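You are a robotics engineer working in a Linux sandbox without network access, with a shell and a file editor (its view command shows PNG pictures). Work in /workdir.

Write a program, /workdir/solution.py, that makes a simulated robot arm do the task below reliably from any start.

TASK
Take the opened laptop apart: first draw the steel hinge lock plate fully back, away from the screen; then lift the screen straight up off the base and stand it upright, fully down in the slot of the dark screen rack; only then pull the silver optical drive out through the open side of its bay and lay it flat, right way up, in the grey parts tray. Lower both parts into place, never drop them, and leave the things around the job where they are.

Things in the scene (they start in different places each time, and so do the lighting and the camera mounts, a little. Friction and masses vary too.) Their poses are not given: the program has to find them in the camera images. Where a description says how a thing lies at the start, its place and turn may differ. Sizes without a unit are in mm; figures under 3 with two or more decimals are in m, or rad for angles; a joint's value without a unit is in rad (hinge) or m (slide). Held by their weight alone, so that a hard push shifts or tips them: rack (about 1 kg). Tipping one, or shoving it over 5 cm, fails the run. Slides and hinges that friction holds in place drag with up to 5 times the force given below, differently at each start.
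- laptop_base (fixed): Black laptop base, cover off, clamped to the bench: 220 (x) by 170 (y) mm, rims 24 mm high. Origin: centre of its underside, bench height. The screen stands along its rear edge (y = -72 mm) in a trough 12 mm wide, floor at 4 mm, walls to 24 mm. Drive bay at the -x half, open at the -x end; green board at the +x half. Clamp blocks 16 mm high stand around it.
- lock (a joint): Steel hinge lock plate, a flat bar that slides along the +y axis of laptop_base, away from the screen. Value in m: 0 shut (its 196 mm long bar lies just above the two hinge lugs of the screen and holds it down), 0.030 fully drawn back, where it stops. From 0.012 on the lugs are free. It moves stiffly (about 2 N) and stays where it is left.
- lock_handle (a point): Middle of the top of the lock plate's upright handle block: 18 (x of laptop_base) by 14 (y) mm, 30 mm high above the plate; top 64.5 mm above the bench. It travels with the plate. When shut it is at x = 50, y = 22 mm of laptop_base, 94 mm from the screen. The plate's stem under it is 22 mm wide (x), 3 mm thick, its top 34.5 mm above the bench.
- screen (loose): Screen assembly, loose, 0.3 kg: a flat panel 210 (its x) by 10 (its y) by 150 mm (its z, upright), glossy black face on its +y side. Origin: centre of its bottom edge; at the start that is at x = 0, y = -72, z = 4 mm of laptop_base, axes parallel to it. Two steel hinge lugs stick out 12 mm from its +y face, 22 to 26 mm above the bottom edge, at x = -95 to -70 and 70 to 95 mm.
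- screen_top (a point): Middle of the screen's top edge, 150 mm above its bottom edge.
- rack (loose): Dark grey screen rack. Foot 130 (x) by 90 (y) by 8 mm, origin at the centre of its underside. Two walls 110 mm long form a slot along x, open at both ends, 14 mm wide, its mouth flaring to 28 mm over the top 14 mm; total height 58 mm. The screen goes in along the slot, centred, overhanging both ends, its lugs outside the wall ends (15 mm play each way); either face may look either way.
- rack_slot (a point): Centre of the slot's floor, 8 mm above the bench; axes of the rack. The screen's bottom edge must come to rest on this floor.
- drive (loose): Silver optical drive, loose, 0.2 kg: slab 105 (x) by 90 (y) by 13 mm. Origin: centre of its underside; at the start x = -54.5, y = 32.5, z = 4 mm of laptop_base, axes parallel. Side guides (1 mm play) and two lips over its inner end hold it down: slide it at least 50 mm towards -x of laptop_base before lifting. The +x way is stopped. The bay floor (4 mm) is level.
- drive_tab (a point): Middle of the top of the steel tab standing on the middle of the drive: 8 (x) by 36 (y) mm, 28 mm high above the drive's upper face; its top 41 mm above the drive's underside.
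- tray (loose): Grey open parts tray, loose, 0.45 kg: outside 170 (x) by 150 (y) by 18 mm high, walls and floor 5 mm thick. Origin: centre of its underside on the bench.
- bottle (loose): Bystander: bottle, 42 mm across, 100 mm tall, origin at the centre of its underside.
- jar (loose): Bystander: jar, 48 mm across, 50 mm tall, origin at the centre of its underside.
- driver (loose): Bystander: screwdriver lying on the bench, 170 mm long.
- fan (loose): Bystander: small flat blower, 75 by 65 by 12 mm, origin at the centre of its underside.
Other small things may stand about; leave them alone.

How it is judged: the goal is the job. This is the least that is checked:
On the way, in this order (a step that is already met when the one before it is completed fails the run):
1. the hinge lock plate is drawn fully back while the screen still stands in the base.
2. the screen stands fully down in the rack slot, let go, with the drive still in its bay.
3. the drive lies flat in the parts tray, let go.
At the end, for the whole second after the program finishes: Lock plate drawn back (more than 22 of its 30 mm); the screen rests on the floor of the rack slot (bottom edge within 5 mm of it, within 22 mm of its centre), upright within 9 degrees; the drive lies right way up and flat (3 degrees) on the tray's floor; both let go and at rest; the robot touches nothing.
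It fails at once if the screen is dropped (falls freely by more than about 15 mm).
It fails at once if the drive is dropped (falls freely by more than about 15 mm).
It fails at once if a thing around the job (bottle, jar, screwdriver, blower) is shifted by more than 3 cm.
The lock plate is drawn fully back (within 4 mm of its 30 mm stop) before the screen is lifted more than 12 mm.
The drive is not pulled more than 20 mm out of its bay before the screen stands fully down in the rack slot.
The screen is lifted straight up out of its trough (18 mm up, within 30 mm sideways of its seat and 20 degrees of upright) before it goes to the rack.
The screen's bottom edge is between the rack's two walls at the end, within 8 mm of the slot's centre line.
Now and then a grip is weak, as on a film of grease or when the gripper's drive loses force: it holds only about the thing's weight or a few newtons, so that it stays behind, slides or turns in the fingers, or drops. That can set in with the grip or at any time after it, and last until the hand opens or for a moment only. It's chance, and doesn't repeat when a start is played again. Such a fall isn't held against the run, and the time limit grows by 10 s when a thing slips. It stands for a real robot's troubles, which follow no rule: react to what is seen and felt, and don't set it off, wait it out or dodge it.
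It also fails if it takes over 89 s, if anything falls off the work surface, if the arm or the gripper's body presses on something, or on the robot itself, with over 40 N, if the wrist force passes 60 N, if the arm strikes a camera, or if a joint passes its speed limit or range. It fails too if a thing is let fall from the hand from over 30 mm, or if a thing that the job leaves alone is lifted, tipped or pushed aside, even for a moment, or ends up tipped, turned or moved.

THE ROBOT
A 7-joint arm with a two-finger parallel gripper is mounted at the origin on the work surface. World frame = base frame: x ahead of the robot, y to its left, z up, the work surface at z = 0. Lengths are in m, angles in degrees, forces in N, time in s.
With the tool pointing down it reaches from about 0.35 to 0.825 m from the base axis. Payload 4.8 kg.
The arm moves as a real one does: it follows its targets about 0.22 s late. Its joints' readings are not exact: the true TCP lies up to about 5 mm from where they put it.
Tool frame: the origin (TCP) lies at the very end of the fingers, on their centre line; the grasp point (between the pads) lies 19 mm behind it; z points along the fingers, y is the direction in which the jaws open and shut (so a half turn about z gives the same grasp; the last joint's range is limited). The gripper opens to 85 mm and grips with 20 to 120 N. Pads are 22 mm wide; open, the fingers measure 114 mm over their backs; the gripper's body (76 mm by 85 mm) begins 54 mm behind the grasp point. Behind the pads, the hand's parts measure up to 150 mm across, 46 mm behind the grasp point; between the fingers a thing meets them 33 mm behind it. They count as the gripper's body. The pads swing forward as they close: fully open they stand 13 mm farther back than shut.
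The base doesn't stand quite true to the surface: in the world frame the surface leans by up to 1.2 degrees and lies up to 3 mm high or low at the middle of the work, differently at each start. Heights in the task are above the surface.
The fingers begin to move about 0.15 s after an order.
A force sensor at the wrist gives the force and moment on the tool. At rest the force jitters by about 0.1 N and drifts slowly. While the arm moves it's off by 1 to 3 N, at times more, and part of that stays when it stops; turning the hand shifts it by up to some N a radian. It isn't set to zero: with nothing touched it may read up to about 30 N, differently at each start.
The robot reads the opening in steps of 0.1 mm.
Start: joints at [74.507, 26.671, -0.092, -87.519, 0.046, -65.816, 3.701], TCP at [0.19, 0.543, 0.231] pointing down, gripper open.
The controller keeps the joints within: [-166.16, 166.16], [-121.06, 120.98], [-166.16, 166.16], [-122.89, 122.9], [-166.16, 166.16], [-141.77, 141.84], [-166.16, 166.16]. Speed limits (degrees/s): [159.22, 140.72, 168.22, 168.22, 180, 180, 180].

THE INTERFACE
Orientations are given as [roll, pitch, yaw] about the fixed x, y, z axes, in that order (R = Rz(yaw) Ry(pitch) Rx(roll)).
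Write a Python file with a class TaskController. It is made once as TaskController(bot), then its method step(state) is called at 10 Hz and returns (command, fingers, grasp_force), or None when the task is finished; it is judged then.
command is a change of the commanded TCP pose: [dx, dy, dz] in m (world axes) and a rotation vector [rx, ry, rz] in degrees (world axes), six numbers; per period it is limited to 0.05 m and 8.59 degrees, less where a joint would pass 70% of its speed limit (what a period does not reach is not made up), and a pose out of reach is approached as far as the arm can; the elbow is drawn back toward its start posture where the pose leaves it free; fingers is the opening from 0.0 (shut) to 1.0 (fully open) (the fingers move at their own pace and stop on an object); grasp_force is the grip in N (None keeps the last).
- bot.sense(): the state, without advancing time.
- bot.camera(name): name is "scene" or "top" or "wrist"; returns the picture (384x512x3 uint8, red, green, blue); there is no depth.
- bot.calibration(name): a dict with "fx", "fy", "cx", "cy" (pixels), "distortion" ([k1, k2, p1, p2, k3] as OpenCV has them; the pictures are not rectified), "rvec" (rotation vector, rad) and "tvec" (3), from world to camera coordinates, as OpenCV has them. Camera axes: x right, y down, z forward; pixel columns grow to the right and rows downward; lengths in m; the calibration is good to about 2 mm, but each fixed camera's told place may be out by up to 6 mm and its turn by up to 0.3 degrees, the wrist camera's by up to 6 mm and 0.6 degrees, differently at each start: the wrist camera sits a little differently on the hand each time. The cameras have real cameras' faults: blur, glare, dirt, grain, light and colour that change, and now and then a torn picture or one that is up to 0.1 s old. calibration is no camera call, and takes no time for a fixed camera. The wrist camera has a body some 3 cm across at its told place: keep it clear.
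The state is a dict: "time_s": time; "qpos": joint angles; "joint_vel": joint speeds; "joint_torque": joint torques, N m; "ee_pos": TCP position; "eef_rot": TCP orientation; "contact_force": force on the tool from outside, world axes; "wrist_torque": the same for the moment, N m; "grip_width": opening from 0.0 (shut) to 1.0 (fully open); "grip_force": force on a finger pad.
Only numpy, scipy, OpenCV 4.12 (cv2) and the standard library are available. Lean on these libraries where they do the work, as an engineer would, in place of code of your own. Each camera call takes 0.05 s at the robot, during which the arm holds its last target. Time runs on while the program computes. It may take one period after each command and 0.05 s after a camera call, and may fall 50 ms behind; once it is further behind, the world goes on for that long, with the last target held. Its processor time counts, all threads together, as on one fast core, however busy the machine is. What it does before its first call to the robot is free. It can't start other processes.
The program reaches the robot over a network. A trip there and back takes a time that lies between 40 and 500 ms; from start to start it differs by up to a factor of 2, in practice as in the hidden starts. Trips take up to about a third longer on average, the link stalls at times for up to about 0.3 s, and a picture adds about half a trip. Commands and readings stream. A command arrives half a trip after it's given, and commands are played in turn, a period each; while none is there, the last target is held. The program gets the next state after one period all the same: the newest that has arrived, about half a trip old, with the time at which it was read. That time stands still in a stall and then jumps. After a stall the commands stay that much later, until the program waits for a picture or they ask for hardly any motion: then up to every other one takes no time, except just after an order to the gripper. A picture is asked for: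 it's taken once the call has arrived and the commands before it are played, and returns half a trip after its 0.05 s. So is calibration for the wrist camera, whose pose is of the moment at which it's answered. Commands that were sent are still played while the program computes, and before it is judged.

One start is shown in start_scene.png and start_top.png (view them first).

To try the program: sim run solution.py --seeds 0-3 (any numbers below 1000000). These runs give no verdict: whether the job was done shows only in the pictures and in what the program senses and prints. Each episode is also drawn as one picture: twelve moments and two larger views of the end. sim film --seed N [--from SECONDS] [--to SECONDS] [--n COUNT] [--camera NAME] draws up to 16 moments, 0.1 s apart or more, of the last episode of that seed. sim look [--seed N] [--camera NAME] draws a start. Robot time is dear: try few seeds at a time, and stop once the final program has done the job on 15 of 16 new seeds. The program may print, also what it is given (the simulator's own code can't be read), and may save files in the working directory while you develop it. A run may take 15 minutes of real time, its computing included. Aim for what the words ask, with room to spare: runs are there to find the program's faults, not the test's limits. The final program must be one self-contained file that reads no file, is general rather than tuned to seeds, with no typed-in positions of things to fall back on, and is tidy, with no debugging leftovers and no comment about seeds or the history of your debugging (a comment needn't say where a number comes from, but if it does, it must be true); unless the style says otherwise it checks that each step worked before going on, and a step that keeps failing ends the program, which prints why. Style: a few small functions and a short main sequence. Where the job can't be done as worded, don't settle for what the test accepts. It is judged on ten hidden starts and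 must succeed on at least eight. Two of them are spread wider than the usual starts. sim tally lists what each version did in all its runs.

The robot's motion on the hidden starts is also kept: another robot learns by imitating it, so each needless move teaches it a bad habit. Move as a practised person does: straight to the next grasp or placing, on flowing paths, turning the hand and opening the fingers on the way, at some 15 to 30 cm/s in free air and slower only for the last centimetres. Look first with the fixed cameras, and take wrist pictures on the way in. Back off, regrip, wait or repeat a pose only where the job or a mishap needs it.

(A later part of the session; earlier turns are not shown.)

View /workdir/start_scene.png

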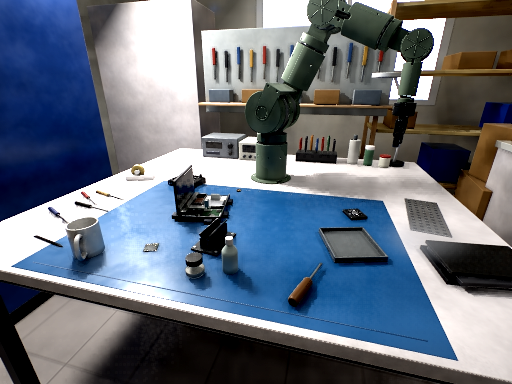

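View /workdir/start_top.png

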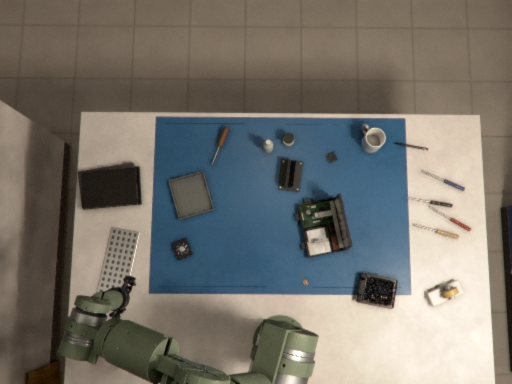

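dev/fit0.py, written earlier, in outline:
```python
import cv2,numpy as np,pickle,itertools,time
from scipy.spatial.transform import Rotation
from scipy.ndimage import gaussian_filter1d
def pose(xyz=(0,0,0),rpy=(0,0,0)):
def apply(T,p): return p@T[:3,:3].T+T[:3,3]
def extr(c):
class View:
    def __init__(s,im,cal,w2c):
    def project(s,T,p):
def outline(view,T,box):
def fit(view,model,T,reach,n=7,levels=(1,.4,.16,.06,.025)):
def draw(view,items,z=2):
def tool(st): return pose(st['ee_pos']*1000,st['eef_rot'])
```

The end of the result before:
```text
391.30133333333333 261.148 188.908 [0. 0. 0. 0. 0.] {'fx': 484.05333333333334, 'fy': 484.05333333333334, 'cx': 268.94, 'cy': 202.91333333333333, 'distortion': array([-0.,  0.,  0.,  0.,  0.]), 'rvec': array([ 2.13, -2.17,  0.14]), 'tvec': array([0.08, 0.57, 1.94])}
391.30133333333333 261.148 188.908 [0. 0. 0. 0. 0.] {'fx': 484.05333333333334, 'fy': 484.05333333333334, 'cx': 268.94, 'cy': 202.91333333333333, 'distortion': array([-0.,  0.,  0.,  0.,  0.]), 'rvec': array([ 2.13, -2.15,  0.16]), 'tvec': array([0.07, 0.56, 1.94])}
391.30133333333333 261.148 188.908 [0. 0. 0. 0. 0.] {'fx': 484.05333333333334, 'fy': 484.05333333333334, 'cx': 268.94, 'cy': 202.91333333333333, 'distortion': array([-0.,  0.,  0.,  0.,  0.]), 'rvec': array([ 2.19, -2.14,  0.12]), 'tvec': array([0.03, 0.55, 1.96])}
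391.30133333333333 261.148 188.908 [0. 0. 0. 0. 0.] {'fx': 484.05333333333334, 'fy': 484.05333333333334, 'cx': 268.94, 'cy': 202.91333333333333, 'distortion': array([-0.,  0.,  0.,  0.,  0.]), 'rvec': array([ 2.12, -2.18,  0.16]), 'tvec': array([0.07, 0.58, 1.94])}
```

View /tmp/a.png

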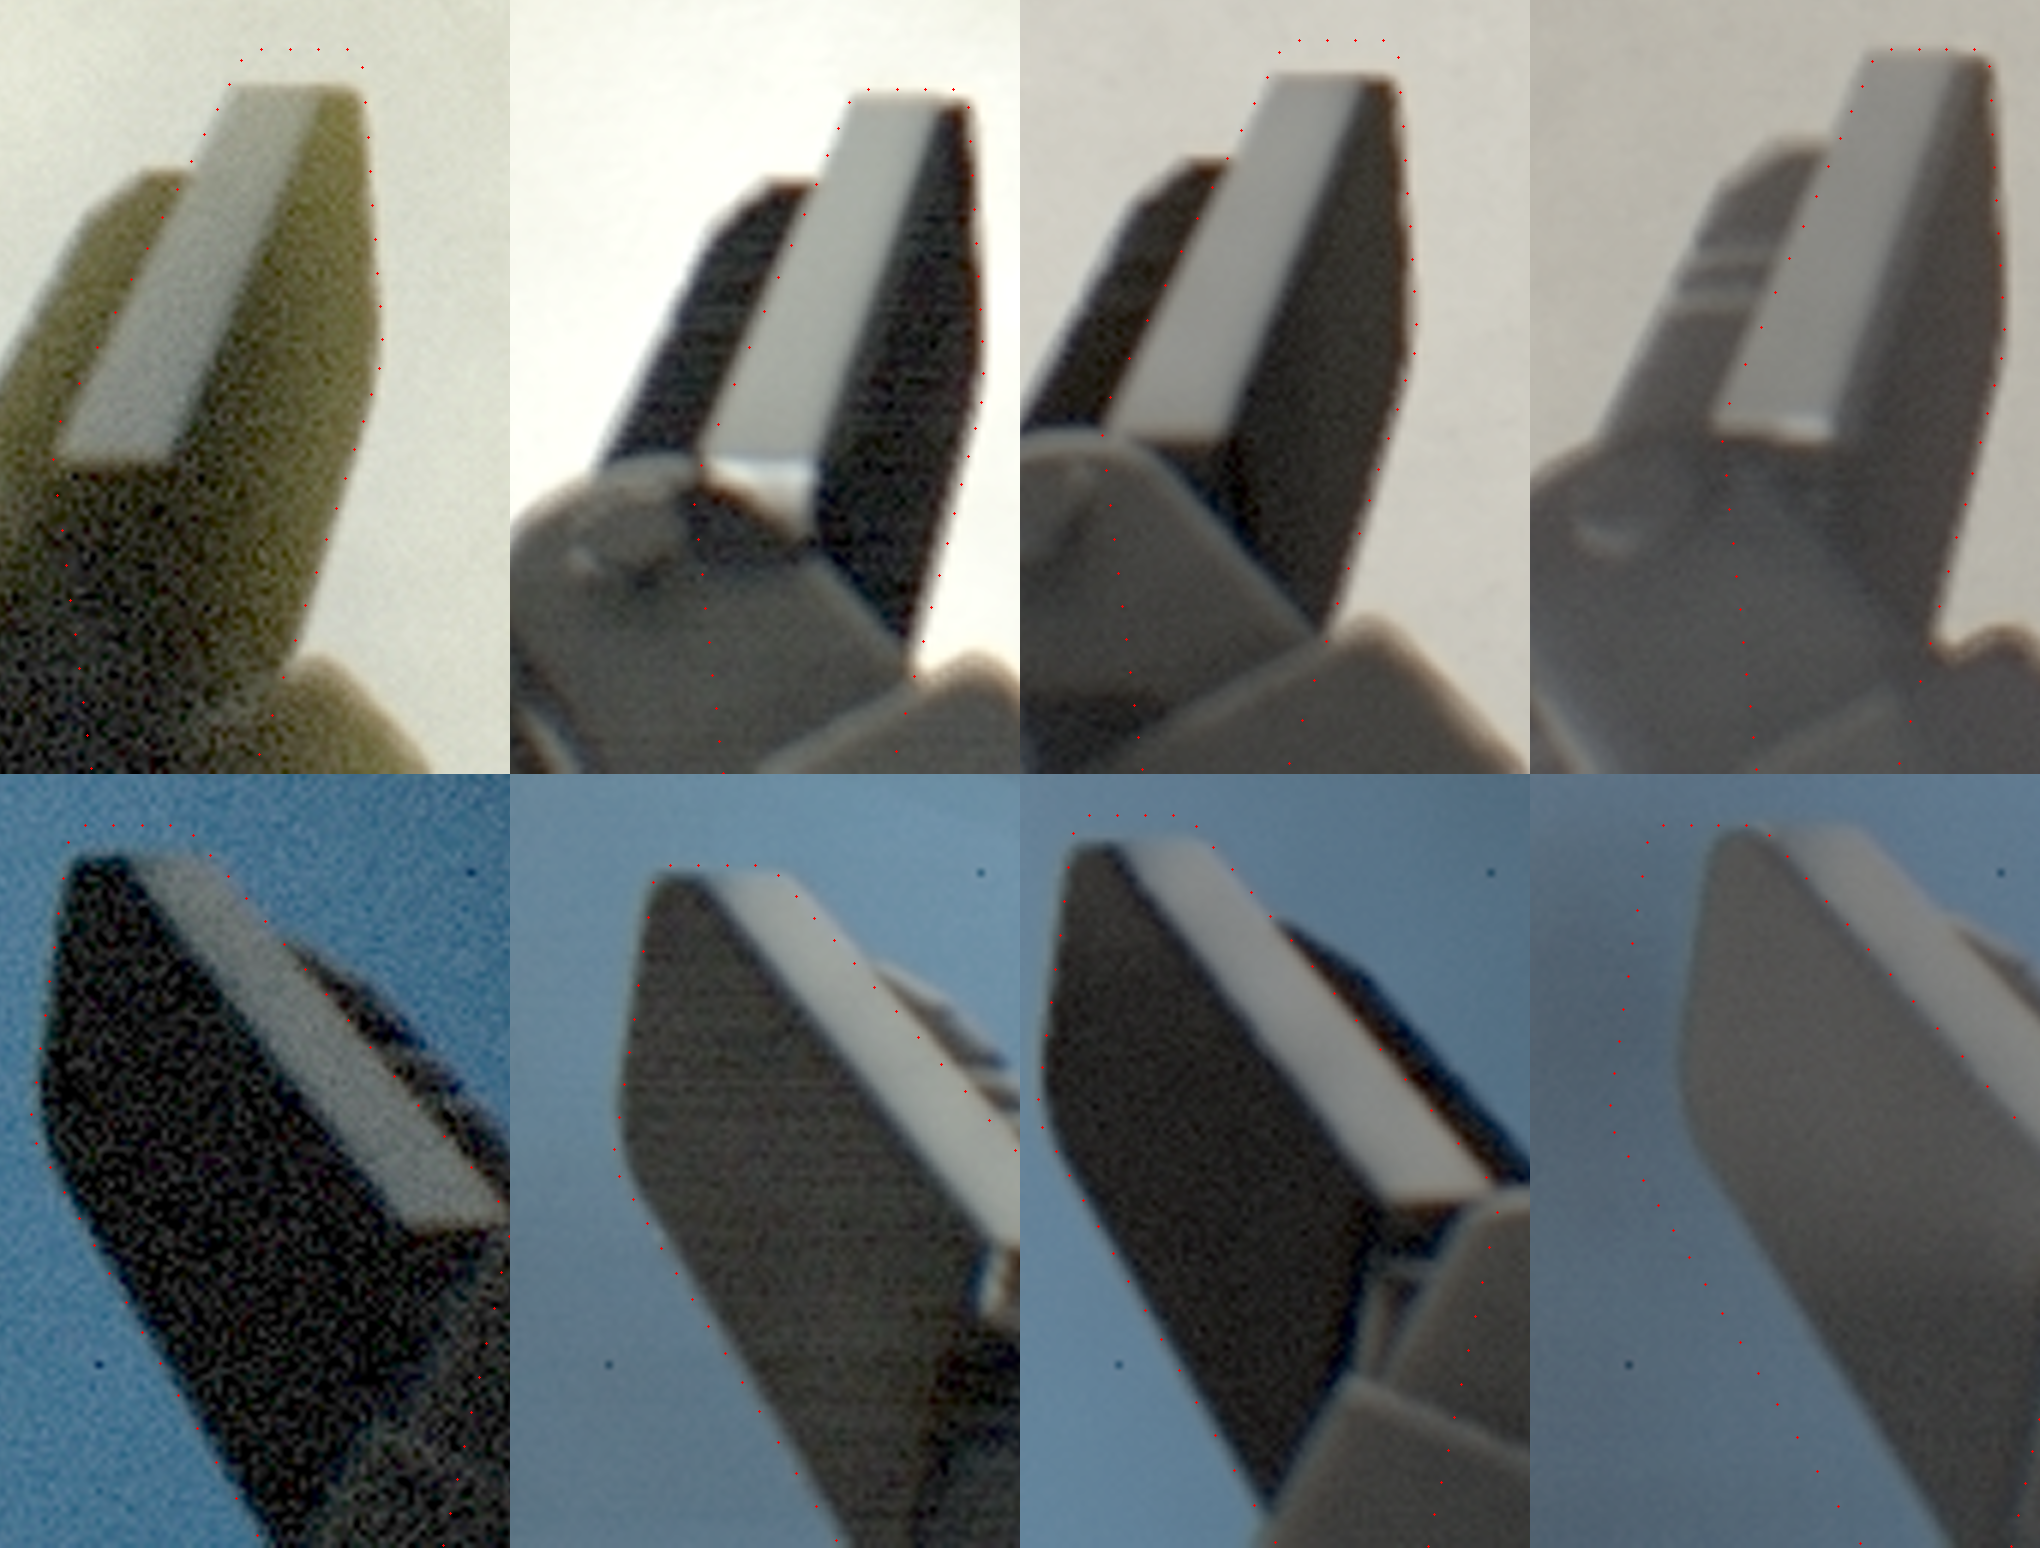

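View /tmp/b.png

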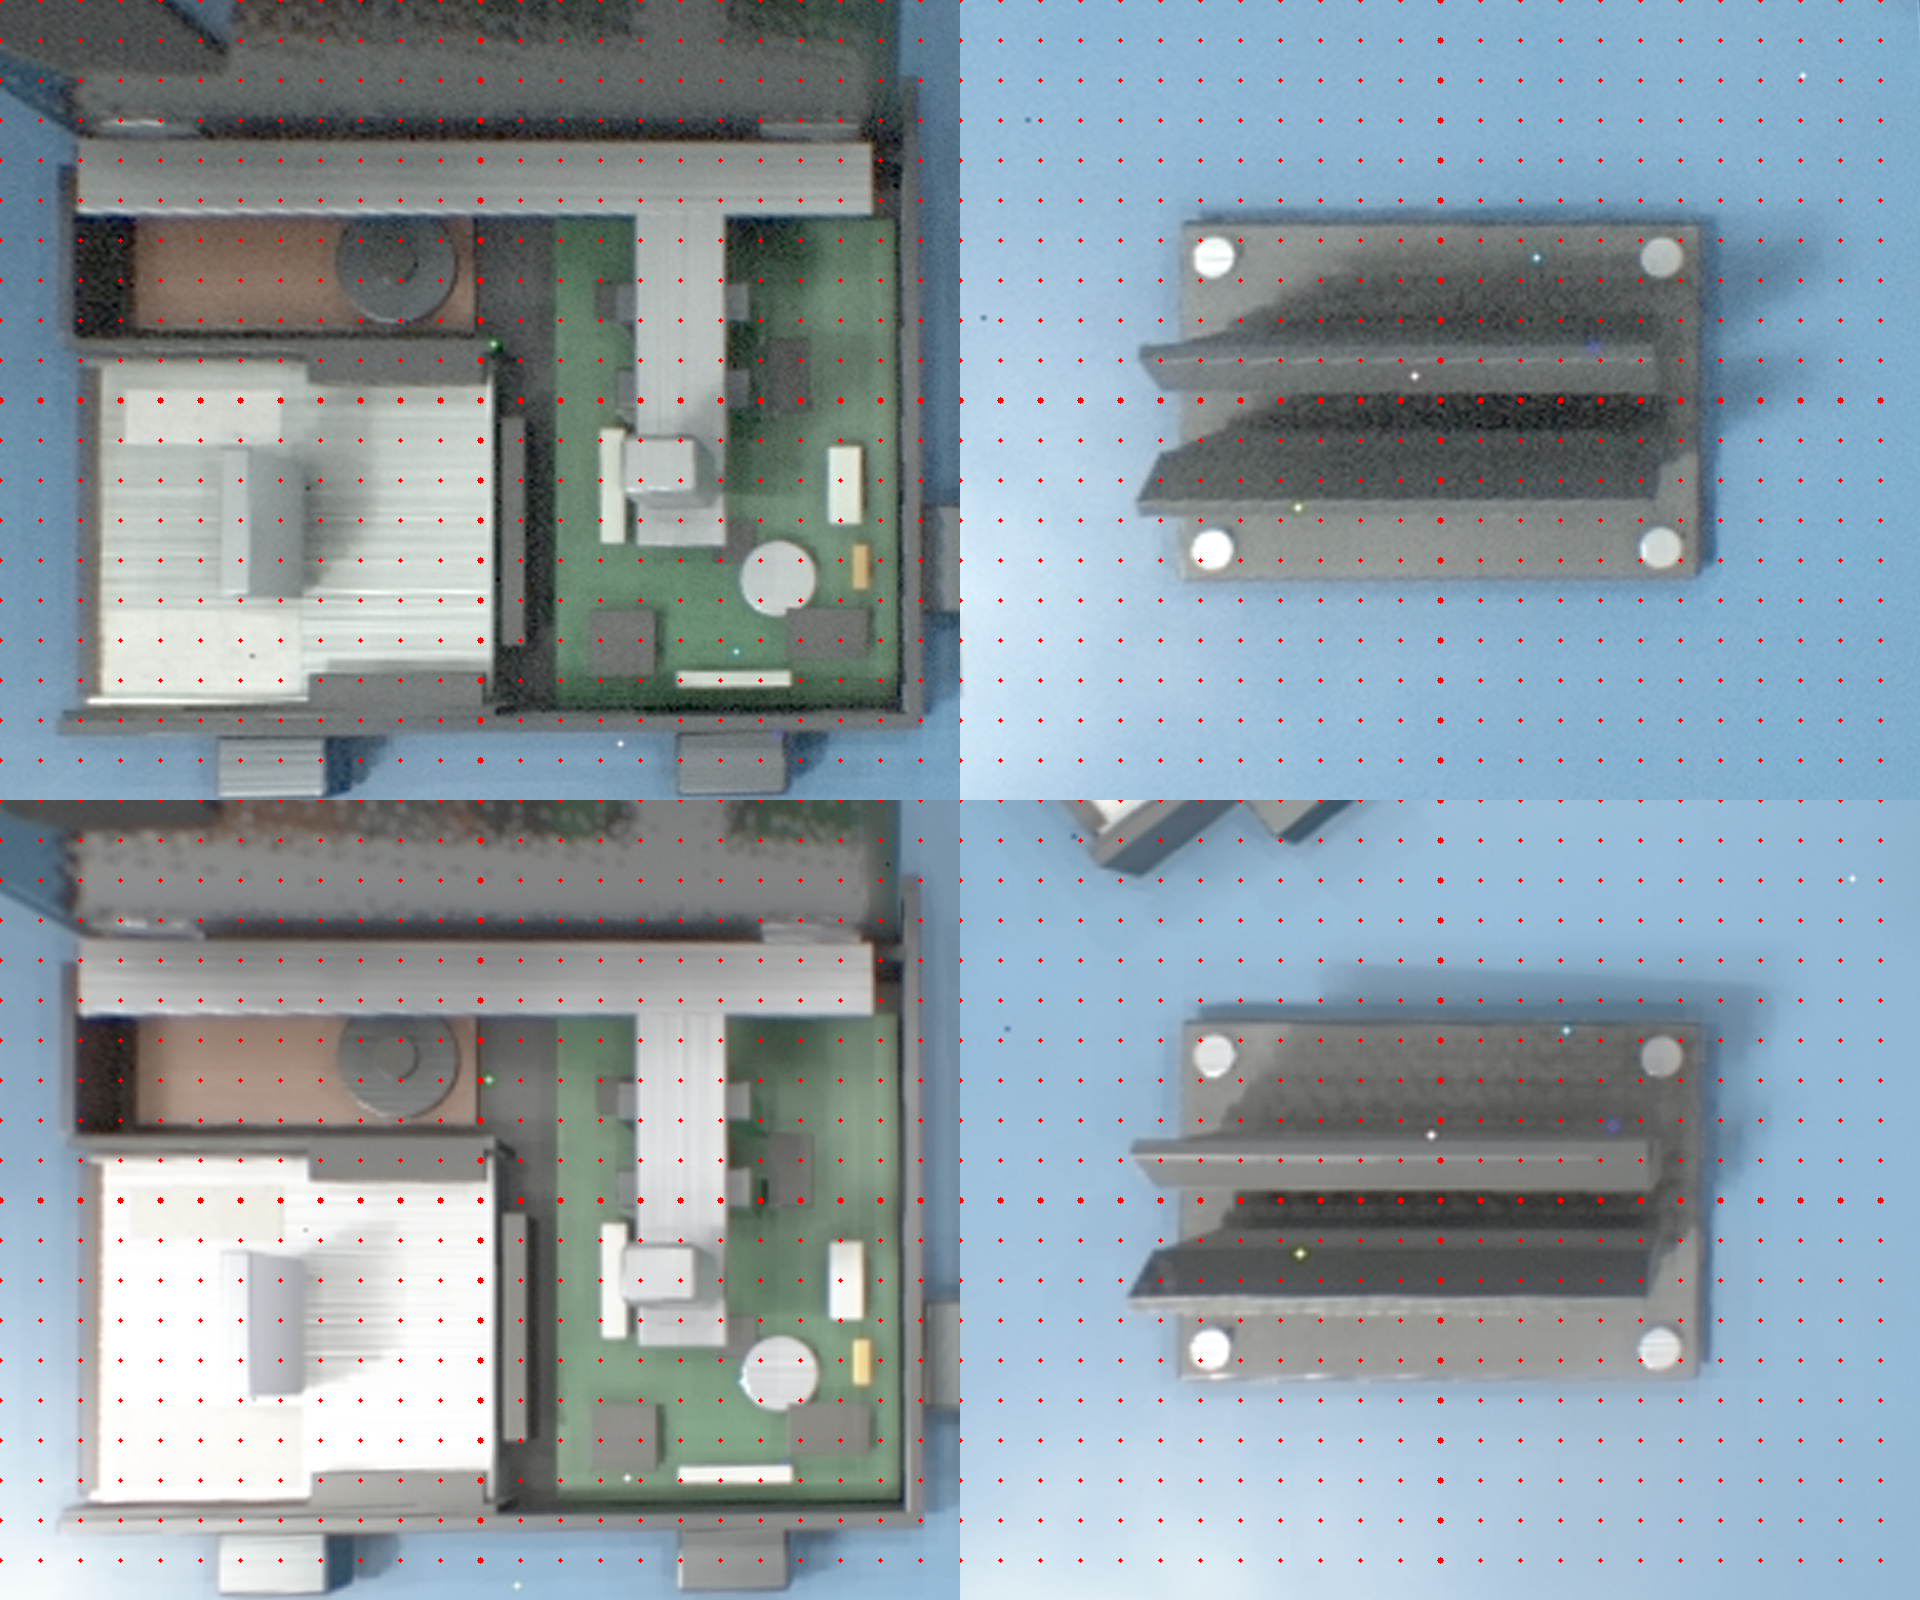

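```bash
cd /workdir; cat > dev/fit1.py <<'E'
import cv2,numpy as np,pickle,itertools,time
from scipy.spatial.transform import Rotation
from scipy.ndimage import gaussian_filter1d
from fit0 import pose,apply,extr,tool,desc
class View:
    def __init__(s,im,cal,w2c):
        s.K=np.array([[cal['fx'],0,cal['cx']],[0,cal['fy'],cal['cy']],[0,0,1]]);s.d=np.array(cal['distortion']);s.w2c=w2c;s.im=im
        s.f=cv2.GaussianBlur(im.astype('f4'),(0,0),.8)
        s.level=cv2.blur(s.f.mean(2),(41,41))+8
    def project(s,T,p):
        return cv2.projectPoints(apply(s.w2c@T,p),np.zeros(3),np.zeros(3),s.K,s.d)[0][:,0]
def box(*b): return np.array(list(itertools.product(b[0:2],b[2:4],b[4:6])),float)
def disc(x,y,z,r):
    a=np.arange(10)*np.pi/5;return np.c_[x+r*np.cos(a),y+r*np.sin(a),z+0*a]
def outline(view,T,c):
    h=c[cv2.convexHull(view.project(T,c).astype('f4'),returnPoints=False)[:,0]]
    P,D=[],[]
    for a,b in zip(h,np.roll(h,-1,0)):
        L=np.linalg.norm(b-a);n=int(np.ceil(np.linalg.norm(np.diff(view.project(T,np.array([a,b])),axis=0))/5))
        P+= [a+(b-a)*(i+.5)/n for i in range(n)];D+=[(b-a)/L]*n
    return np.array(P),np.array(D)
W=60
BR=lambda g:g.mean(-1)
DK=lambda g:-g.mean(-1)
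MAT=lambda g:g[...,0]-g[...,2]
ANY=lambda g:np.sqrt((g*g).mean(-1))
def fit(view,model,T,reach,n=7,levels=(1,.4,.16,.06,.025),detail=False):
    reach=np.array(reach,float)
    grid=np.array(list(itertools.product(*[np.linspace(-r,r,n) if r else [0] for r in reach])),'f4')
    O=[outline(view,T,b) for b,_ in model]
    P=np.vstack([o[0] for o in O]);D=np.vstack([o[1] for o in O]);part=np.concatenate([[i]*len(o[0]) for i,o in enumerate(O)])
    uv=view.project(T,P);k=(uv>4).all(1)&(uv<[507,379]).all(1);P,D,part=P[k],D[k],part[k]
    for sh in levels:
        uv=view.project(T,P);t=view.project(T,P+D)-uv;t/=np.linalg.norm(t,axis=1)[:,None];nr=t[:,::-1]*[-1,1]
        J=np.array([((view.project(T@pose(e[:3],e[3:]),P)-uv)*nr).sum(1) for e in np.eye(6)],'f4')
        m=(uv[:,None]+nr[:,None]*np.arange(-W,W+.1,.25)[:,None]).astype('f4')
        G=np.gradient(cv2.remap(view.f,m,None,cv2.INTER_LINEAR,borderMode=cv2.BORDER_REPLICATE),.25,axis=1)/cv2.remap(view.level,m,None,cv2.INTER_LINEAR,borderMode=cv2.BORDER_REPLICATE)[...,None]
        g=np.vstack([c(G[part==i]) for i,(b,c) in enumerate(model)]).clip(0)
        prof=g/(g+.1)
        step=np.linalg.norm(np.abs(J).mean(1)*reach)*sh*2/(n-1)
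        prof=gaussian_filter1d(prof,max(.3*step,.5)*4,axis=1)
        idx=np.clip((grid*sh)@J*4+4*W+.5,0,8*W).astype(int)
        v=prof[np.arange(len(P)),idx];sc=v.mean(1);b=sc.argmax()
        T=T@pose(grid[b,:3]*sh,grid[b,3:]*sh)
    return T,sc[b]
def draw(view,items,z=2):
    im=view.im;g=(255*(im/max(np.percentile(im,99.5),1)).clip(0,1)**.6).astype('u1')[...,::-1]
    g=cv2.resize(g,None,fx=z,fy=z,interpolation=cv2.INTER_CUBIC)
    for model,T in items:
        for b,_ in model:
            for p in view.project(T,outline(view,T,b)[0]):
                if abs(p).max()<2000: cv2.circle(g,tuple(((p+.5)*z-.5).round().astype(int).tolist()),1+z//4,(0,0,255),-1)
    return g
def pads(y0=44.3,y1=50.3,z1=-50.5,yi=42.5,z0=-13,w=11):
    return [(b,ANY) for s in (1,-1) for b in (box(w,w,s*y0,s*y1,z1,z0),box(-w,w,s*yi,s*y0,z1,z0))]
DRIVE=[(box(-104,-50,-12.5,77.5,17,17),BR),(box(-50,-2,-6.5,71.5,17,17),BR)]
LOCK=[(box(39,61,-47,36,31.5,34.5),BR),(box(-98,98,-65,-47,31.5,34.5),BR)]
BASE=[(box(-110,110,-85,85,0,24),MAT)]+DRIVE+LOCK
RACK=[(box(-65,65,-45,45,0,8),MAT)]+[(disc(x,y,9,5.2),BR) for x in(-56,56) for y in (-36.5,36.5)]
TRAY=[(box(-85,85,-75,75,0,18),MAT)]
def load(k):
    r,log=pickle.load(open(f'dev/data/p{k}.pkl','rb'));L={l[0]:l[1:] for l in log}
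    return {n:pose([v[1]*1e3,v[2]*1e3,0],[0,0,np.degrees(v[3])]) for n,v in r.items()},L
if __name__=='__main__':
    from scipy.optimize import minimize
    V=[]
    for k in range(4):
        r,L=load(k);im,st,c=L['start'];v=View(im,c,extr(c)@tool(st));F,q=fit(v,pads(),np.eye(4),[9,9,9,0,0,0],n=13);V.append([v,F]);print(desc(F),q)
    def cost(p): return -np.mean([fit(v,pads(*p),F,[1.5,1.5,1.5,0,0,0],n=7,levels=(1,.3,.1))[1] for v,F in V])
    p=np.array([44.3,50.3,-50.5,42.5])
    for it in range(2):
        for j in range(4):
            ds=np.arange(-1.2,1.3,.2);cs=[cost(p+np.eye(4)[j]*d) for d in ds];p[j]+=ds[np.argmin(cs)]
        print(p,min(cs))
    rows=[]
    for v,F in V:
        F,q=fit(v,pads(*p),np.eye(4),[9,9,9,0,0,0],n=13);print(desc(F),q)
        g=draw(v,[(pads(*p),F)],z=6)
        rows.append(np.vstack([g[255*6:,120*6:205*6],g[255*6:,400*6:485*6]]))
    cv2.imwrite('/tmp/a.png',np.hstack(rows))
E
python3 dev/fit1.py
```

View /tmp/a.png

```text
[-3.97 -3.53 -2.29  0.    0.    0.  ] 0.4965008
[-6.95  2.05 -0.51  0.    0.    0.  ] 0.5791043
[-5.53 -3.23  2.06  0.    0.    0.  ] 0.56780905
[-2.14  2.85 -2.95  0.    0.    0.  ] 0.4705983
[ 44.7  50.1 -49.3  42.9] -0.58484006
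[ 44.7  50.3 -48.9  42.9] -0.58778363
[-4.65 -3.4  -2.51  0.    0.    0.  ] 0.5273405
[-7.42  2.19 -0.25  0.    0.    0.  ] 0.61398554
[-6.05 -3.16  1.48  0.    0.    0.  ] 0.6028293
[-2.55  2.96 -3.65  0.    0.    0.  ] 0.50230575
```

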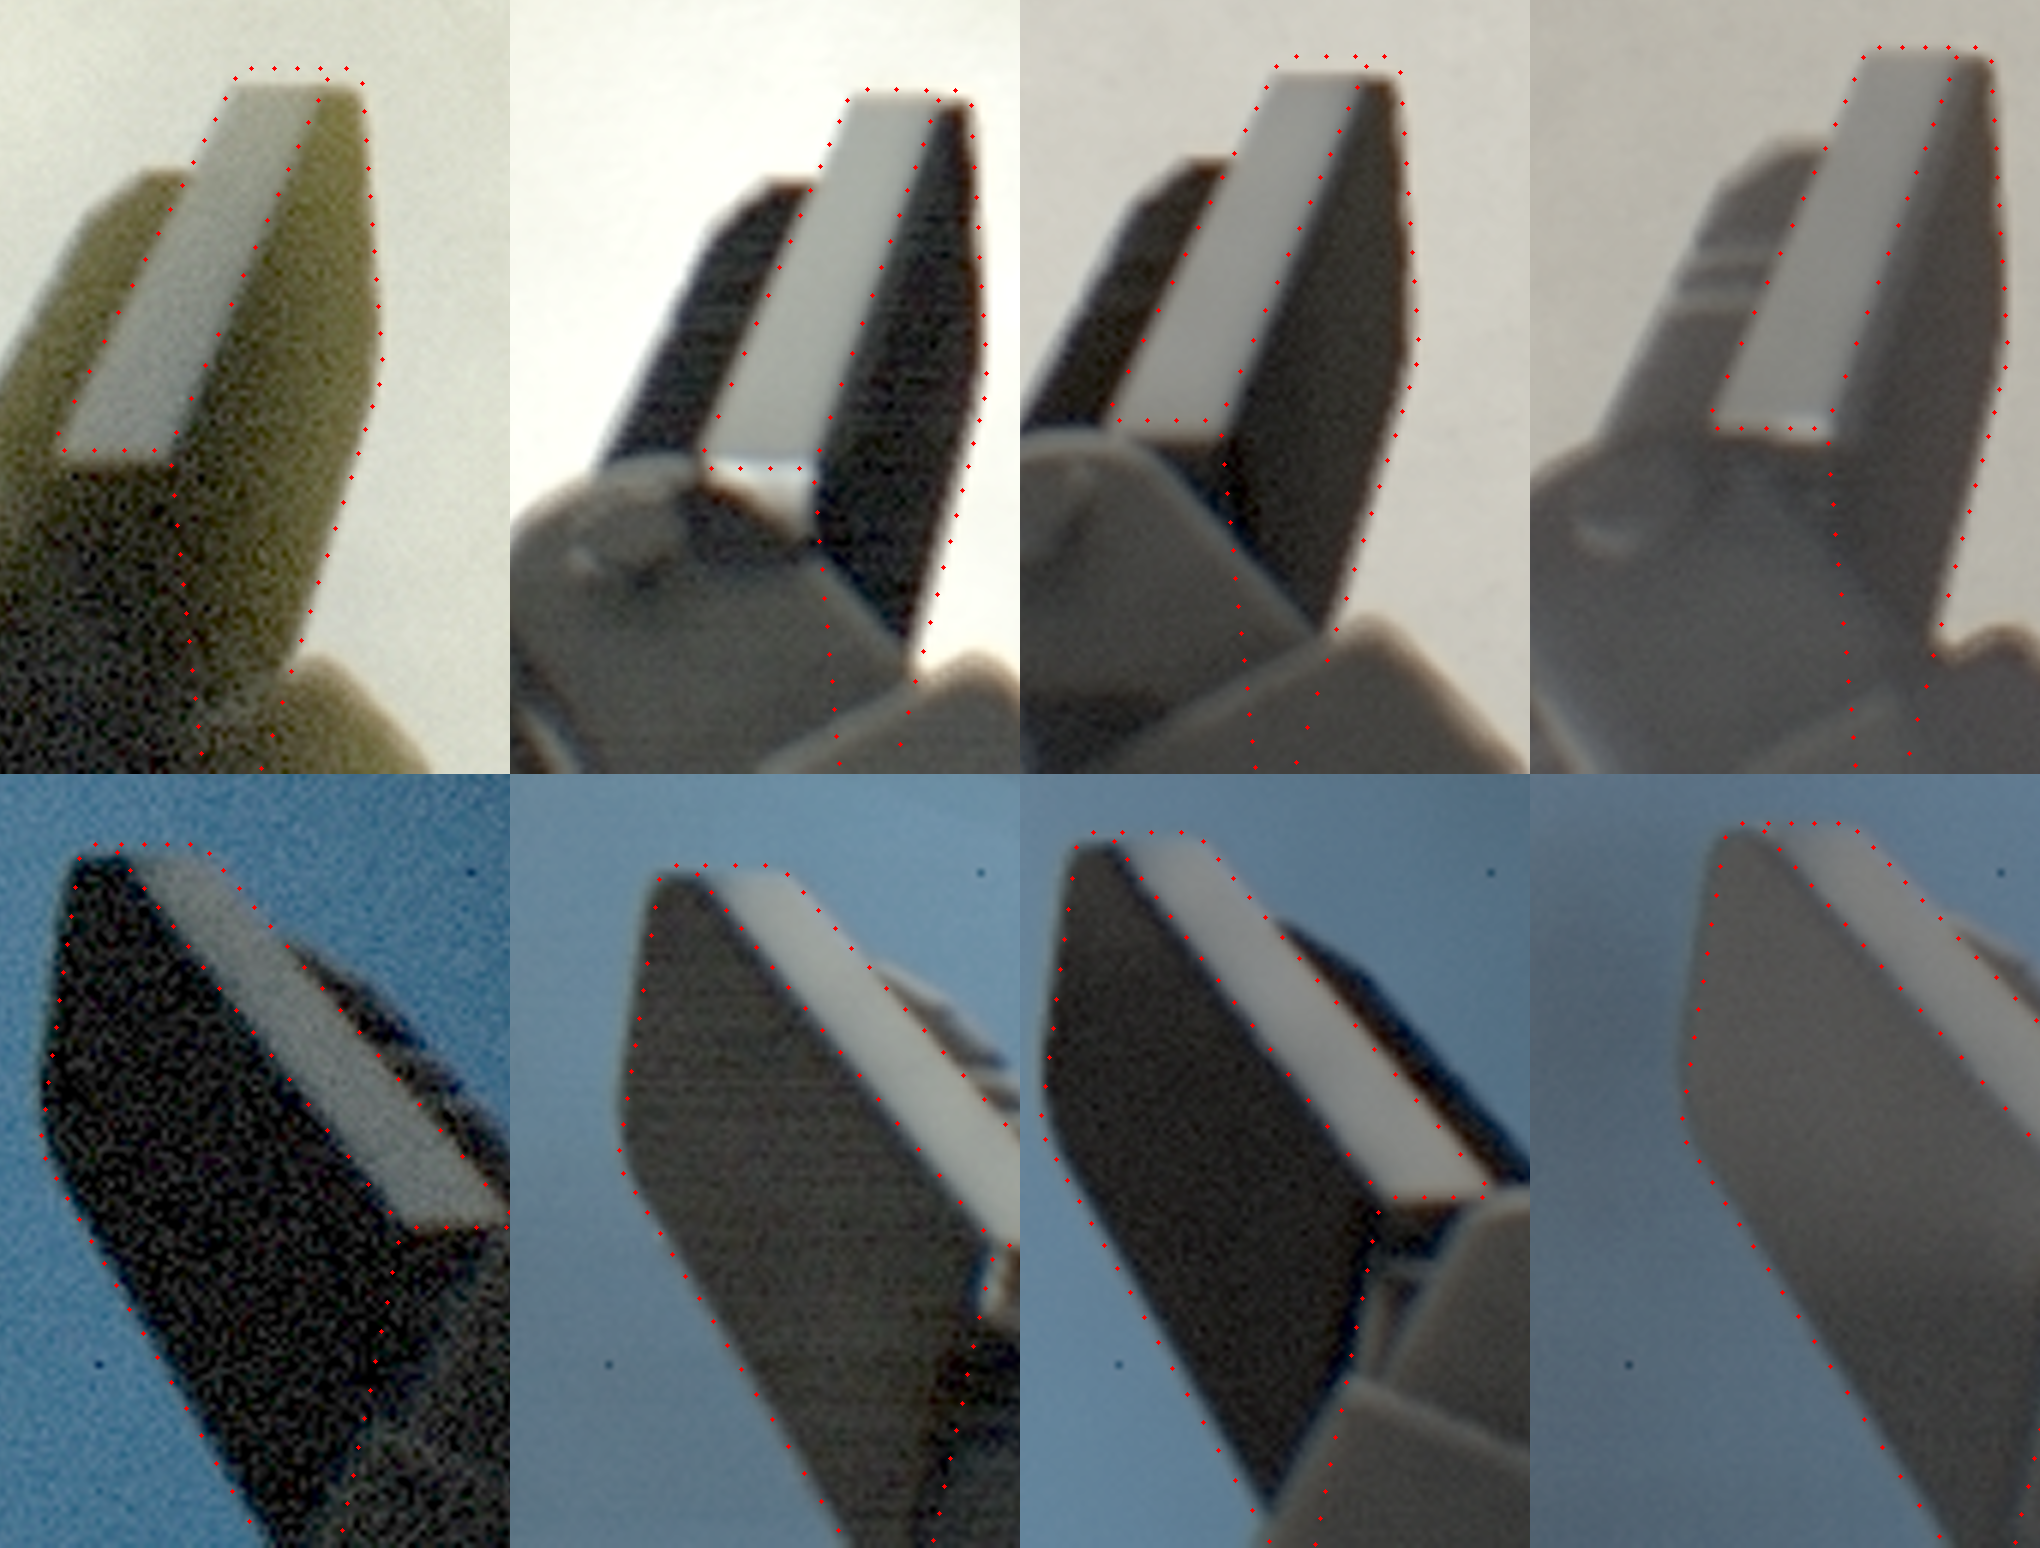

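```bash
cd /workdir; for s in $(seq 0 79); do f=$(sim look --seed $s --camera wrist | awk '{print $2}'); mv $f dev/looks/wrist_$s.png; done
cat > dev/pad.py <<'E'
from fit1 import *
r,L=load(0);_,st,c=L['start'];t2c=extr(c)@tool(st)
from multiprocessing import Pool
def one(s):
    v=View(cv2.imread(f'dev/looks/wrist_{s}.png')[...,::-1],c,t2c)
    m=pads(44.6,50.3,-49.5,42.7)
    F,q=fit(v,m,np.eye(4),[11,9,9,0,0,0],n=15)
    F2,q2=fit(v,m,F,[2,1,2,1,1.5,1],n=5,levels=(1,.7,.5,.35,.25,.15,.1))
    return np.r_[desc(F)[:3],q,desc(F2),q2,v.im.mean()]
if __name__=='__main__':
    cv2.setNumThreads(0)
    R=np.array(Pool(4).map(one,range(80)));print(R[:40]);print(R.mean(0),R.std(0),R.min(0),R.max(0),sep='\n')
E
python3 dev/pad.py
```

```text
[[ -5.29   2.81  -5.26   0.5   -5.74   2.03  -3.91   1.22  -0.67  -0.14   0.56 155.53]
 [ -4.49  -3.5   -2.8    0.52  -5.19  -3.76  -2.98   0.32  -1.01  -0.43   0.57  43.07]
 [ -7.11   1.21  -1.29   0.52  -7.31   1.26  -1.29  -0.17  -0.34  -0.07   0.55 118.1 ]
 [ -1.85   0.8   -4.44   0.53  -2.1    0.41  -4.73   0.83  -0.34  -0.08   0.58  73.08]
 [ -1.14   0.73   3.49   0.54  -1.75   0.32   2.94   0.68  -0.64  -0.61   0.56 121.53]
 [  1.53   1.96   1.18   0.56   1.43   1.74   0.83   0.58  -0.3    0.17   0.56  41.24]
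 [ -2.25   2.53  -5.63   0.49  -2.72   2.12  -6.61   0.81  -1.05   0.01   0.55 130.9 ]
 [ -2.2   -1.03  -2.69   0.55  -3.05  -1.22  -3.43   0.17  -1.24  -0.43   0.6   85.36]
 [ -3.9   -1.67  -2.78   0.54  -4.25  -1.67  -2.93   0.    -0.67  -0.1    0.57 114.6 ]
 [ -2.45   2.92  -3.36   0.5   -2.6    2.7   -3.31   0.43  -0.3   -0.28   0.53 120.6 ]
 [ -5.87  -3.15   1.41   0.59  -6.76  -3.45   1.12   0.3   -1.2   -0.55   0.64 136.23]
 [ -7.35   2.11  -0.06   0.6   -7.55   1.93  -0.41   0.13  -0.34  -0.32   0.64 140.6 ]
 [ -0.31   0.14  -5.26   0.56  -0.76  -0.08  -5.35   0.67  -0.71   0.13   0.59  42.52]
 [ -2.71   3.47  -4.47   0.59  -2.91   3.47  -4.47  -0.1   -0.23  -0.25   0.61 120.73]
 [ -5.08   2.04  -2.49   0.55  -5.53   1.81  -2.77   0.36  -0.75  -0.2    0.6  108.09]
 [ -1.25  -4.92  -5.77   0.57  -2.16  -5.    -5.62   0.48  -1.54   0.05   0.62 143.56]
 [ -5.38  -0.51  -5.05   0.53  -6.08  -0.51  -5.23  -0.02  -1.2   -0.12   0.59 119.05]
 [  1.12  -0.64  -5.48   0.57   0.88  -0.62  -5.63  -0.    -0.53   0.07   0.6   56.45]
 [ -5.88   1.36  -5.68   0.51  -6.17   1.27  -6.62   0.45  -0.98   0.35   0.56  49.56]
 [ -4.14  -2.62  -1.71   0.57  -4.44  -2.72  -2.     0.45  -0.75   0.59   0.6   48.44]
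 [ -1.73   0.87  -3.65   0.57  -2.59   0.58  -4.14   0.46  -1.16  -0.35   0.62  43.95]
 [ -0.43   0.68  -3.07   0.57  -0.98   0.5   -3.26   0.05  -0.75  -0.28   0.6   41.33]
 [ -4.56   1.33   0.02   0.55  -4.8    1.11  -0.32   0.28  -0.04  -0.56   0.59  40.98]
 [ -3.77   1.07  -6.63   0.58  -4.37   1.12  -6.62  -0.18  -1.09  -0.02   0.63 182.33]
 [  2.08  -3.92  -0.08   0.52   1.83  -4.23   0.67   0.27   0.04  -0.6    0.55 171.93]
 [ -5.01  -3.09  -2.19   0.57  -5.56  -3.46  -2.37   0.45  -0.78  -0.49   0.62  87.84]
 [ -7.06  -0.76  -3.3    0.42  -7.41  -0.88  -3.43   0.41  -0.67   0.26   0.47 130.2 ]
 [ -2.16   4.     0.06   0.55  -2.61   3.92  -0.04   0.12  -0.71  -0.1    0.57 143.6 ]
 [  0.04  -2.18   0.5    0.4   -0.21  -2.36   0.61   0.42  -0.37   0.1    0.4   94.67]
 [ -5.4    1.24  -4.37   0.55  -5.51   0.8   -4.97   0.43   0.34  -0.9    0.61 122.26]
 [ -6.03   0.8    0.9    0.6   -6.47   0.53   0.66   0.52  -0.71  -0.12   0.64 113.75]
 [  0.63   4.63  -2.29   0.61   0.13   4.73  -2.49  -0.3   -0.71  -0.1    0.62  42.46]
 [ -2.1   -0.3   -4.15   0.59  -2.45  -0.4   -4.35   0.4   -0.75   0.27   0.62  64.35]
 [  2.8    0.6   -0.69   0.6    2.46   0.56  -0.44   0.5   -0.64   0.32   0.61  82.88]
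 [ -6.11  -1.88  -2.4    0.59  -6.65  -1.96  -3.04  -0.42  -0.98  -0.58   0.64 134.08]
 [ -5.96   1.85   2.91   0.53  -6.61   1.29   2.07   0.6   -0.22  -1.     0.58 157.27]
 [ -2.     2.83   1.47   0.62  -2.3    2.61   1.28   0.35  -0.18  -0.36   0.63 122.32]
 [ -4.3   -1.07   2.     0.54  -3.94  -1.27   2.1    0.43   0.72  -0.14   0.55 123.15]
 [ -5.34   1.54  -3.67   0.58  -6.     1.54  -3.5    0.1   -0.97   0.05   0.63  62.08]
 [ -0.05   3.3   -1.2    0.57  -0.95   3.07  -1.44   0.21  -1.23  -0.27   0.59 116.2 ]]
[ -2.51  -0.06  -1.76   0.55  -2.92  -0.24  -1.98   0.31  -0.63  -0.14   0.58 100.79]
[ 2.84  2.29  2.66  0.04  2.9   2.29  2.64  0.31  0.45  0.33  0.05 39.92]
[-7.35 -4.92 -6.63  0.38 -7.61 -5.   -6.62 -0.43 -1.54 -1.    0.39 40.98]
[  2.8    4.63   3.49   0.62   2.77   4.73   3.33   1.22   0.9    0.59   0.64 187.56]
```

```bash
cd /workdir; cat > dev/cons.py <<'E'
from fit1 import *
for k in range(4):
    r,L=load(k);im,st,c=L['start'];t2c=extr(c)@tool(st);v=View(im,c,t2c)
    F,q=fit(v,pads(44.6,50.3,-49.5,42.7),np.eye(4),[11,9,9,0,0,0],n=15);print('fingers',desc(F),q);t2c=t2c@F
    vt=View(L['top'][0],L['top'][2],extr(L['top'][2]))
    for n,m in (('laptop',BASE),('rack',RACK[:1]),('tray',TRAY)):
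        r[n],q=fit(vt,m,r[n],[8,8,0,0,0,6])
    for tag,n,m in (('rack','rack',RACK),('lap_hi','laptop',BASE),('lap_lo','laptop',BASE),('screen','laptop',BASE),('drive','laptop',BASE),('tray','tray',TRAY)):
        im,st,c=L[tag];v=View(im,c,t2c@np.linalg.inv(tool(st)));t=time.time()
        T,q=fit(v,m,r[n],[20,20,12,0,0,4],n=9)
        T2,q2=fit(v,m,T,[2,2,2,1.5,1.5,.5],n=5,levels=(1,.7,.5,.35,.25,.15,.1))
        print('%8s'%tag,desc(np.linalg.inv(r[n])@T),'%.2f'%q,desc(np.linalg.inv(r[n])@T2),'%.2f'%q2)
E
python3 dev/cons.py
```

```text
fingers [-4.49 -3.45 -2.62  0.    0.    0.  ] 0.5193054
    rack [ 3.63 -5.49 -5.25  0.    0.    0.74] 0.55 [ 3.43 -5.39 -5.25 -0.07 -0.53  0.64] 0.56
  lap_hi [ 4.68 -9.1  -2.95  0.    0.    0.6 ] 0.44 [ 3.74 -9.39 -4.82  0.57  1.34  0.31] 0.45
  lap_lo [  4.57 -11.76  -5.46   0.     0.     0.91] 0.37 [  4.66 -10.61  -3.11  -0.11   1.28   0.49] 0.37
  screen [ 4.17 -8.18 -2.49  0.    0.    0.57] 0.42 [ 3.87 -8.81 -2.51 -1.27  1.05  0.48] 0.44
   drive [  5.15 -11.62  -4.58   0.     0.     0.9 ] 0.31 [  4.8  -11.53  -4.52   0.07   1.28   0.45] 0.31
    tray [  0.59 -12.29  -0.84   0.     0.     1.15] 0.47 [  0.95 -12.28  -0.64   0.86   1.61   0.97] 0.48
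fingers [-7.35  2.11 -0.26  0.    0.    0.  ] 0.6037023
    rack [ 7.49  2.9  -7.56  0.    0.    0.66] 0.56 [ 7.78  2.81 -6.65 -0.75 -1.54  0.65] 0.56
  lap_hi [ 8.3   4.88 -5.55  0.    0.    0.43] 0.44 [ 8.3   4.73 -4.95 -1.05 -0.04  0.51] 0.44
  lap_lo [ 8.37  5.63 -4.35  0.    0.    0.4 ] 0.39 [ 8.37  5.38 -4.2  -0.9   0.11  0.36] 0.40
  screen [ 8.46  7.27 -6.96  0.    0.    0.56] 0.44 [ 9.37  5.56 -2.59 -2.66 -1.09  0.51] 0.46
   drive [10.5   6.68 -4.32  0.    0.    0.4 ] 0.35 [11.17  6.24 -4.91 -0.31 -2.17  1.12] 0.37
    tray [ 7.12  6.8  -5.25  0.    0.    0.4 ] 0.46 [ 6.97  6.95 -5.35 -0.97 -0.04  0.36] 0.46
fingers [-5.87 -3.15  1.41  0.    0.    0.  ] 0.59001935
    rack [-1.57  4.97 -3.09  0.    0.    1.  ] 0.53 [-1.52  4.82 -2.14  0.53 -0.56  0.96] 0.53
  lap_hi [ 1.22  4.09 -3.21  0.    0.    1.27] 0.43 [ 0.86  4.06 -3.73  0.23  0.67  1.19] 0.43
  lap_lo [ 0.78  3.32 -3.84  0.    0.    1.34] 0.35 [ 0.29  4.   -2.6   0.82  1.76  0.81] 0.38
  screen [-0.02  5.87 -0.83  0.    0.    1.16] 0.43 [-0.52  5.02 -1.47 -1.46  1.16  1.26] 0.45
   drive [-0.15  1.57 -5.31  0.    0.    1.33] 0.37 [-0.5   2.01 -4.9   0.41  1.16  1.05] 0.38
    tray [-2.48  4.29  3.57  0.    0.    1.46] 0.47 [-2.49  4.44  3.53  1.76  0.67  1.25] 0.49
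fingers [-2.45  2.92 -3.36  0.    0.    0.  ] 0.4956001
    rack [-10.43   5.17  -8.82   0.     0.     1.  ] 0.52 [-10.38   5.08  -8.02  -0.41  -0.75   0.89] 0.52
  lap_hi [-4.67  2.5  -1.27  0.    0.    0.52] 0.42 [-4.95  1.89 -2.27 -1.69  0.08  0.6 ] 0.42
  lap_lo [-5.96  2.02 -3.75  0.    0.    0.52] 0.30 [-6.16  2.13 -4.15  1.35  0.23  0.17] 0.30
  screen [-4.32  4.7  -1.02  0.    0.    0.45] 0.40 [-4.16  3.29 -0.06 -2.32  0.    0.51] 0.42
   drive [-5.79  4.06 -1.94  0.    0.    0.39] 0.31 [-6.03  4.31 -1.63  0.56  0.53  0.3 ] 0.31
    tray [-9.67 -6.2  -3.81  0.    0.    0.44] 0.44 [-9.57 -6.2  -3.81 -0.52  0.04  0.43] 0.44
```

```bash
cd /workdir; cat > dev/kin.py <<'E'
from fit1 import *
from scipy.optimize import least_squares
S=[]
for k in range(4):
    r,L=load(k);S+=[v[1] for v in L.values()]
def fk(q,p,sg=(1,1,1,-1,1,-1,1)):
    T=np.eye(4)
    offs=[(0,0,p[0]),(0,0,0),(0,0,p[1]),(p[4],0,0),(p[5],0,p[2]),(0,0,0),(p[6],0,p[3])]
    for i in range(7):
        T=T@pose(offs[i],(0,0,q[i]*sg[i]) if i%2==0 else (0,q[i]*sg[i],0))
    return T
if __name__=='__main__':
    f=lambda p:np.concatenate([fk(s['qpos'],p)[:3,3]-s['ee_pos']*1e3 for s in S])
    o=least_squares(f,[350,420,420,330,0,0,0]);print(o.x,np.abs(o.fun).max())
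    p=o.x
    for q2 in range(0,60,8): print(q2,fk([0,q2,0,-122.9,0,-(180-q2-122.9),0],p)[:3,3])
E
python3 dev/kin.py; python3 dev/top1.py > dev/top1.txt; python3 - <<'E'
import re,numpy as np
R=np.array([[float(x) for x in re.findall(r'-?\d+\.?\d*',l)] for l in open('/workdir/dev/top1.txt')])
L,T,K=R[:,3:6],R[:,7:10],R[:,11:14]
def at(o,x,y):
    a=np.radians(o[:,2]);return o[:,:2]+np.c_[np.cos(a)*x-np.sin(a)*y,np.sin(a)*x+np.cos(a)*y]
print('pull end r',np.sort(np.linalg.norm(at(L,-.1125,.0325),axis=1)).round(3)[:30])
print('tray r',np.sort(np.linalg.norm(T[:,:2],axis=1)).round(3)[[0,1,2,3,-1]],'rack r',np.sort(np.linalg.norm(K[:,:2],axis=1)).round(3)[[0,1,2,-2,-1]])
seg=np.array([at(K,x,0) for x in np.linspace(-.105,.105,22)])
for n,p in (('tray',T[:,:2]),('tab',at(L,-.0545,.0325)),('tab end',at(L,-.1125,.0325))):
    print(n,'to screen',np.sort(np.linalg.norm(seg-p,axis=2).min(0)).round(3)[:8])
E
```

```text
[2176.96  376.44  402.91 2102.66   29.73    1.35  -16.19] 44.38087169628713
0 [383.47   0.   230.76]
8 [401.67   0.   178.12]
16 [412.37   0.   123.46]
24 [415.35   0.    67.85]
32 [410.57   0.    12.36]
40 [398.11   0.   -41.93]
48 [378.22   0.   -93.95]
56 [ 351.28    0.   -142.7 ]
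pull end r [0.364 0.366 0.368 0.371 0.382 0.386 0.39  0.39  0.391 0.391 0.406 0.407
 0.412 0.418 0.421 0.421 0.426 0.427 0.428 0.431 0.432 0.433 0.435 0.436
 0.436 0.437 0.439 0.439 0.44  0.441]
tray r [0.452 0.463 0.477 0.479 0.735] rack r [0.423 0.45  0.451 0.734 0.736]
tray to screen [0.132 0.143 0.148 0.15  0.156 0.163 0.166 0.166]
tab to screen [0.135 0.15  0.15  0.153 0.156 0.157 0.161 0.171]
tab end to screen [0.119 0.14  0.16  0.16  0.17  0.171 0.173 0.181]
```

```bash
cd /workdir; cat > dev/kin2.py <<'E'
from kin import *
for s3 in (1,-1):
  for s5 in (1,-1):
    sg=(1,1,s3,-1,s5,-1,1)
    f=lambda p:np.concatenate([fk(s['qpos'],np.r_[p[:3],300,p[3:],0],sg)[:3,3]-s['ee_pos']*1e3 for s in S])
    o=least_squares(f,[350,420,420,0,0]);print(sg,o.x,np.abs(o.fun).max(), fk(S[4]['qpos'],np.ones(7),sg)[:3,2])
    if np.abs(o.fun).max()<3:
        p=np.r_[o.x[:3],300,o.x[3:],0]
        for q2 in range(0,60,6): print(q2,fk([0,q2,0,-122.9,0,-(180-q2-122.9),0],p)[:3,3])
E
python3 dev/kin2.py
```

```text
(1, 1, 1, -1, 1, -1, 1) [356.42 387.26 401.36  35.59 -11.18] 43.713252323999086 [ 0.  0. -1.]
(1, 1, 1, -1, -1, -1, 1) [152.55 502.65 364.15 -29.6  -71.94] 70.0321441243139 [-0.01 -0.08 -1.  ]
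(1, 1, -1, -1, 1, -1, 1) [-466.66  821.2   250.77 -234.63 -288.76] 187.57569305216356 [-0.    0.08 -1.  ]
(1, 1, -1, -1, -1, -1, 1) [-262.79  705.81  287.98 -169.45 -228.01] 152.62812614273787 [ 0. -0. -1.]
```

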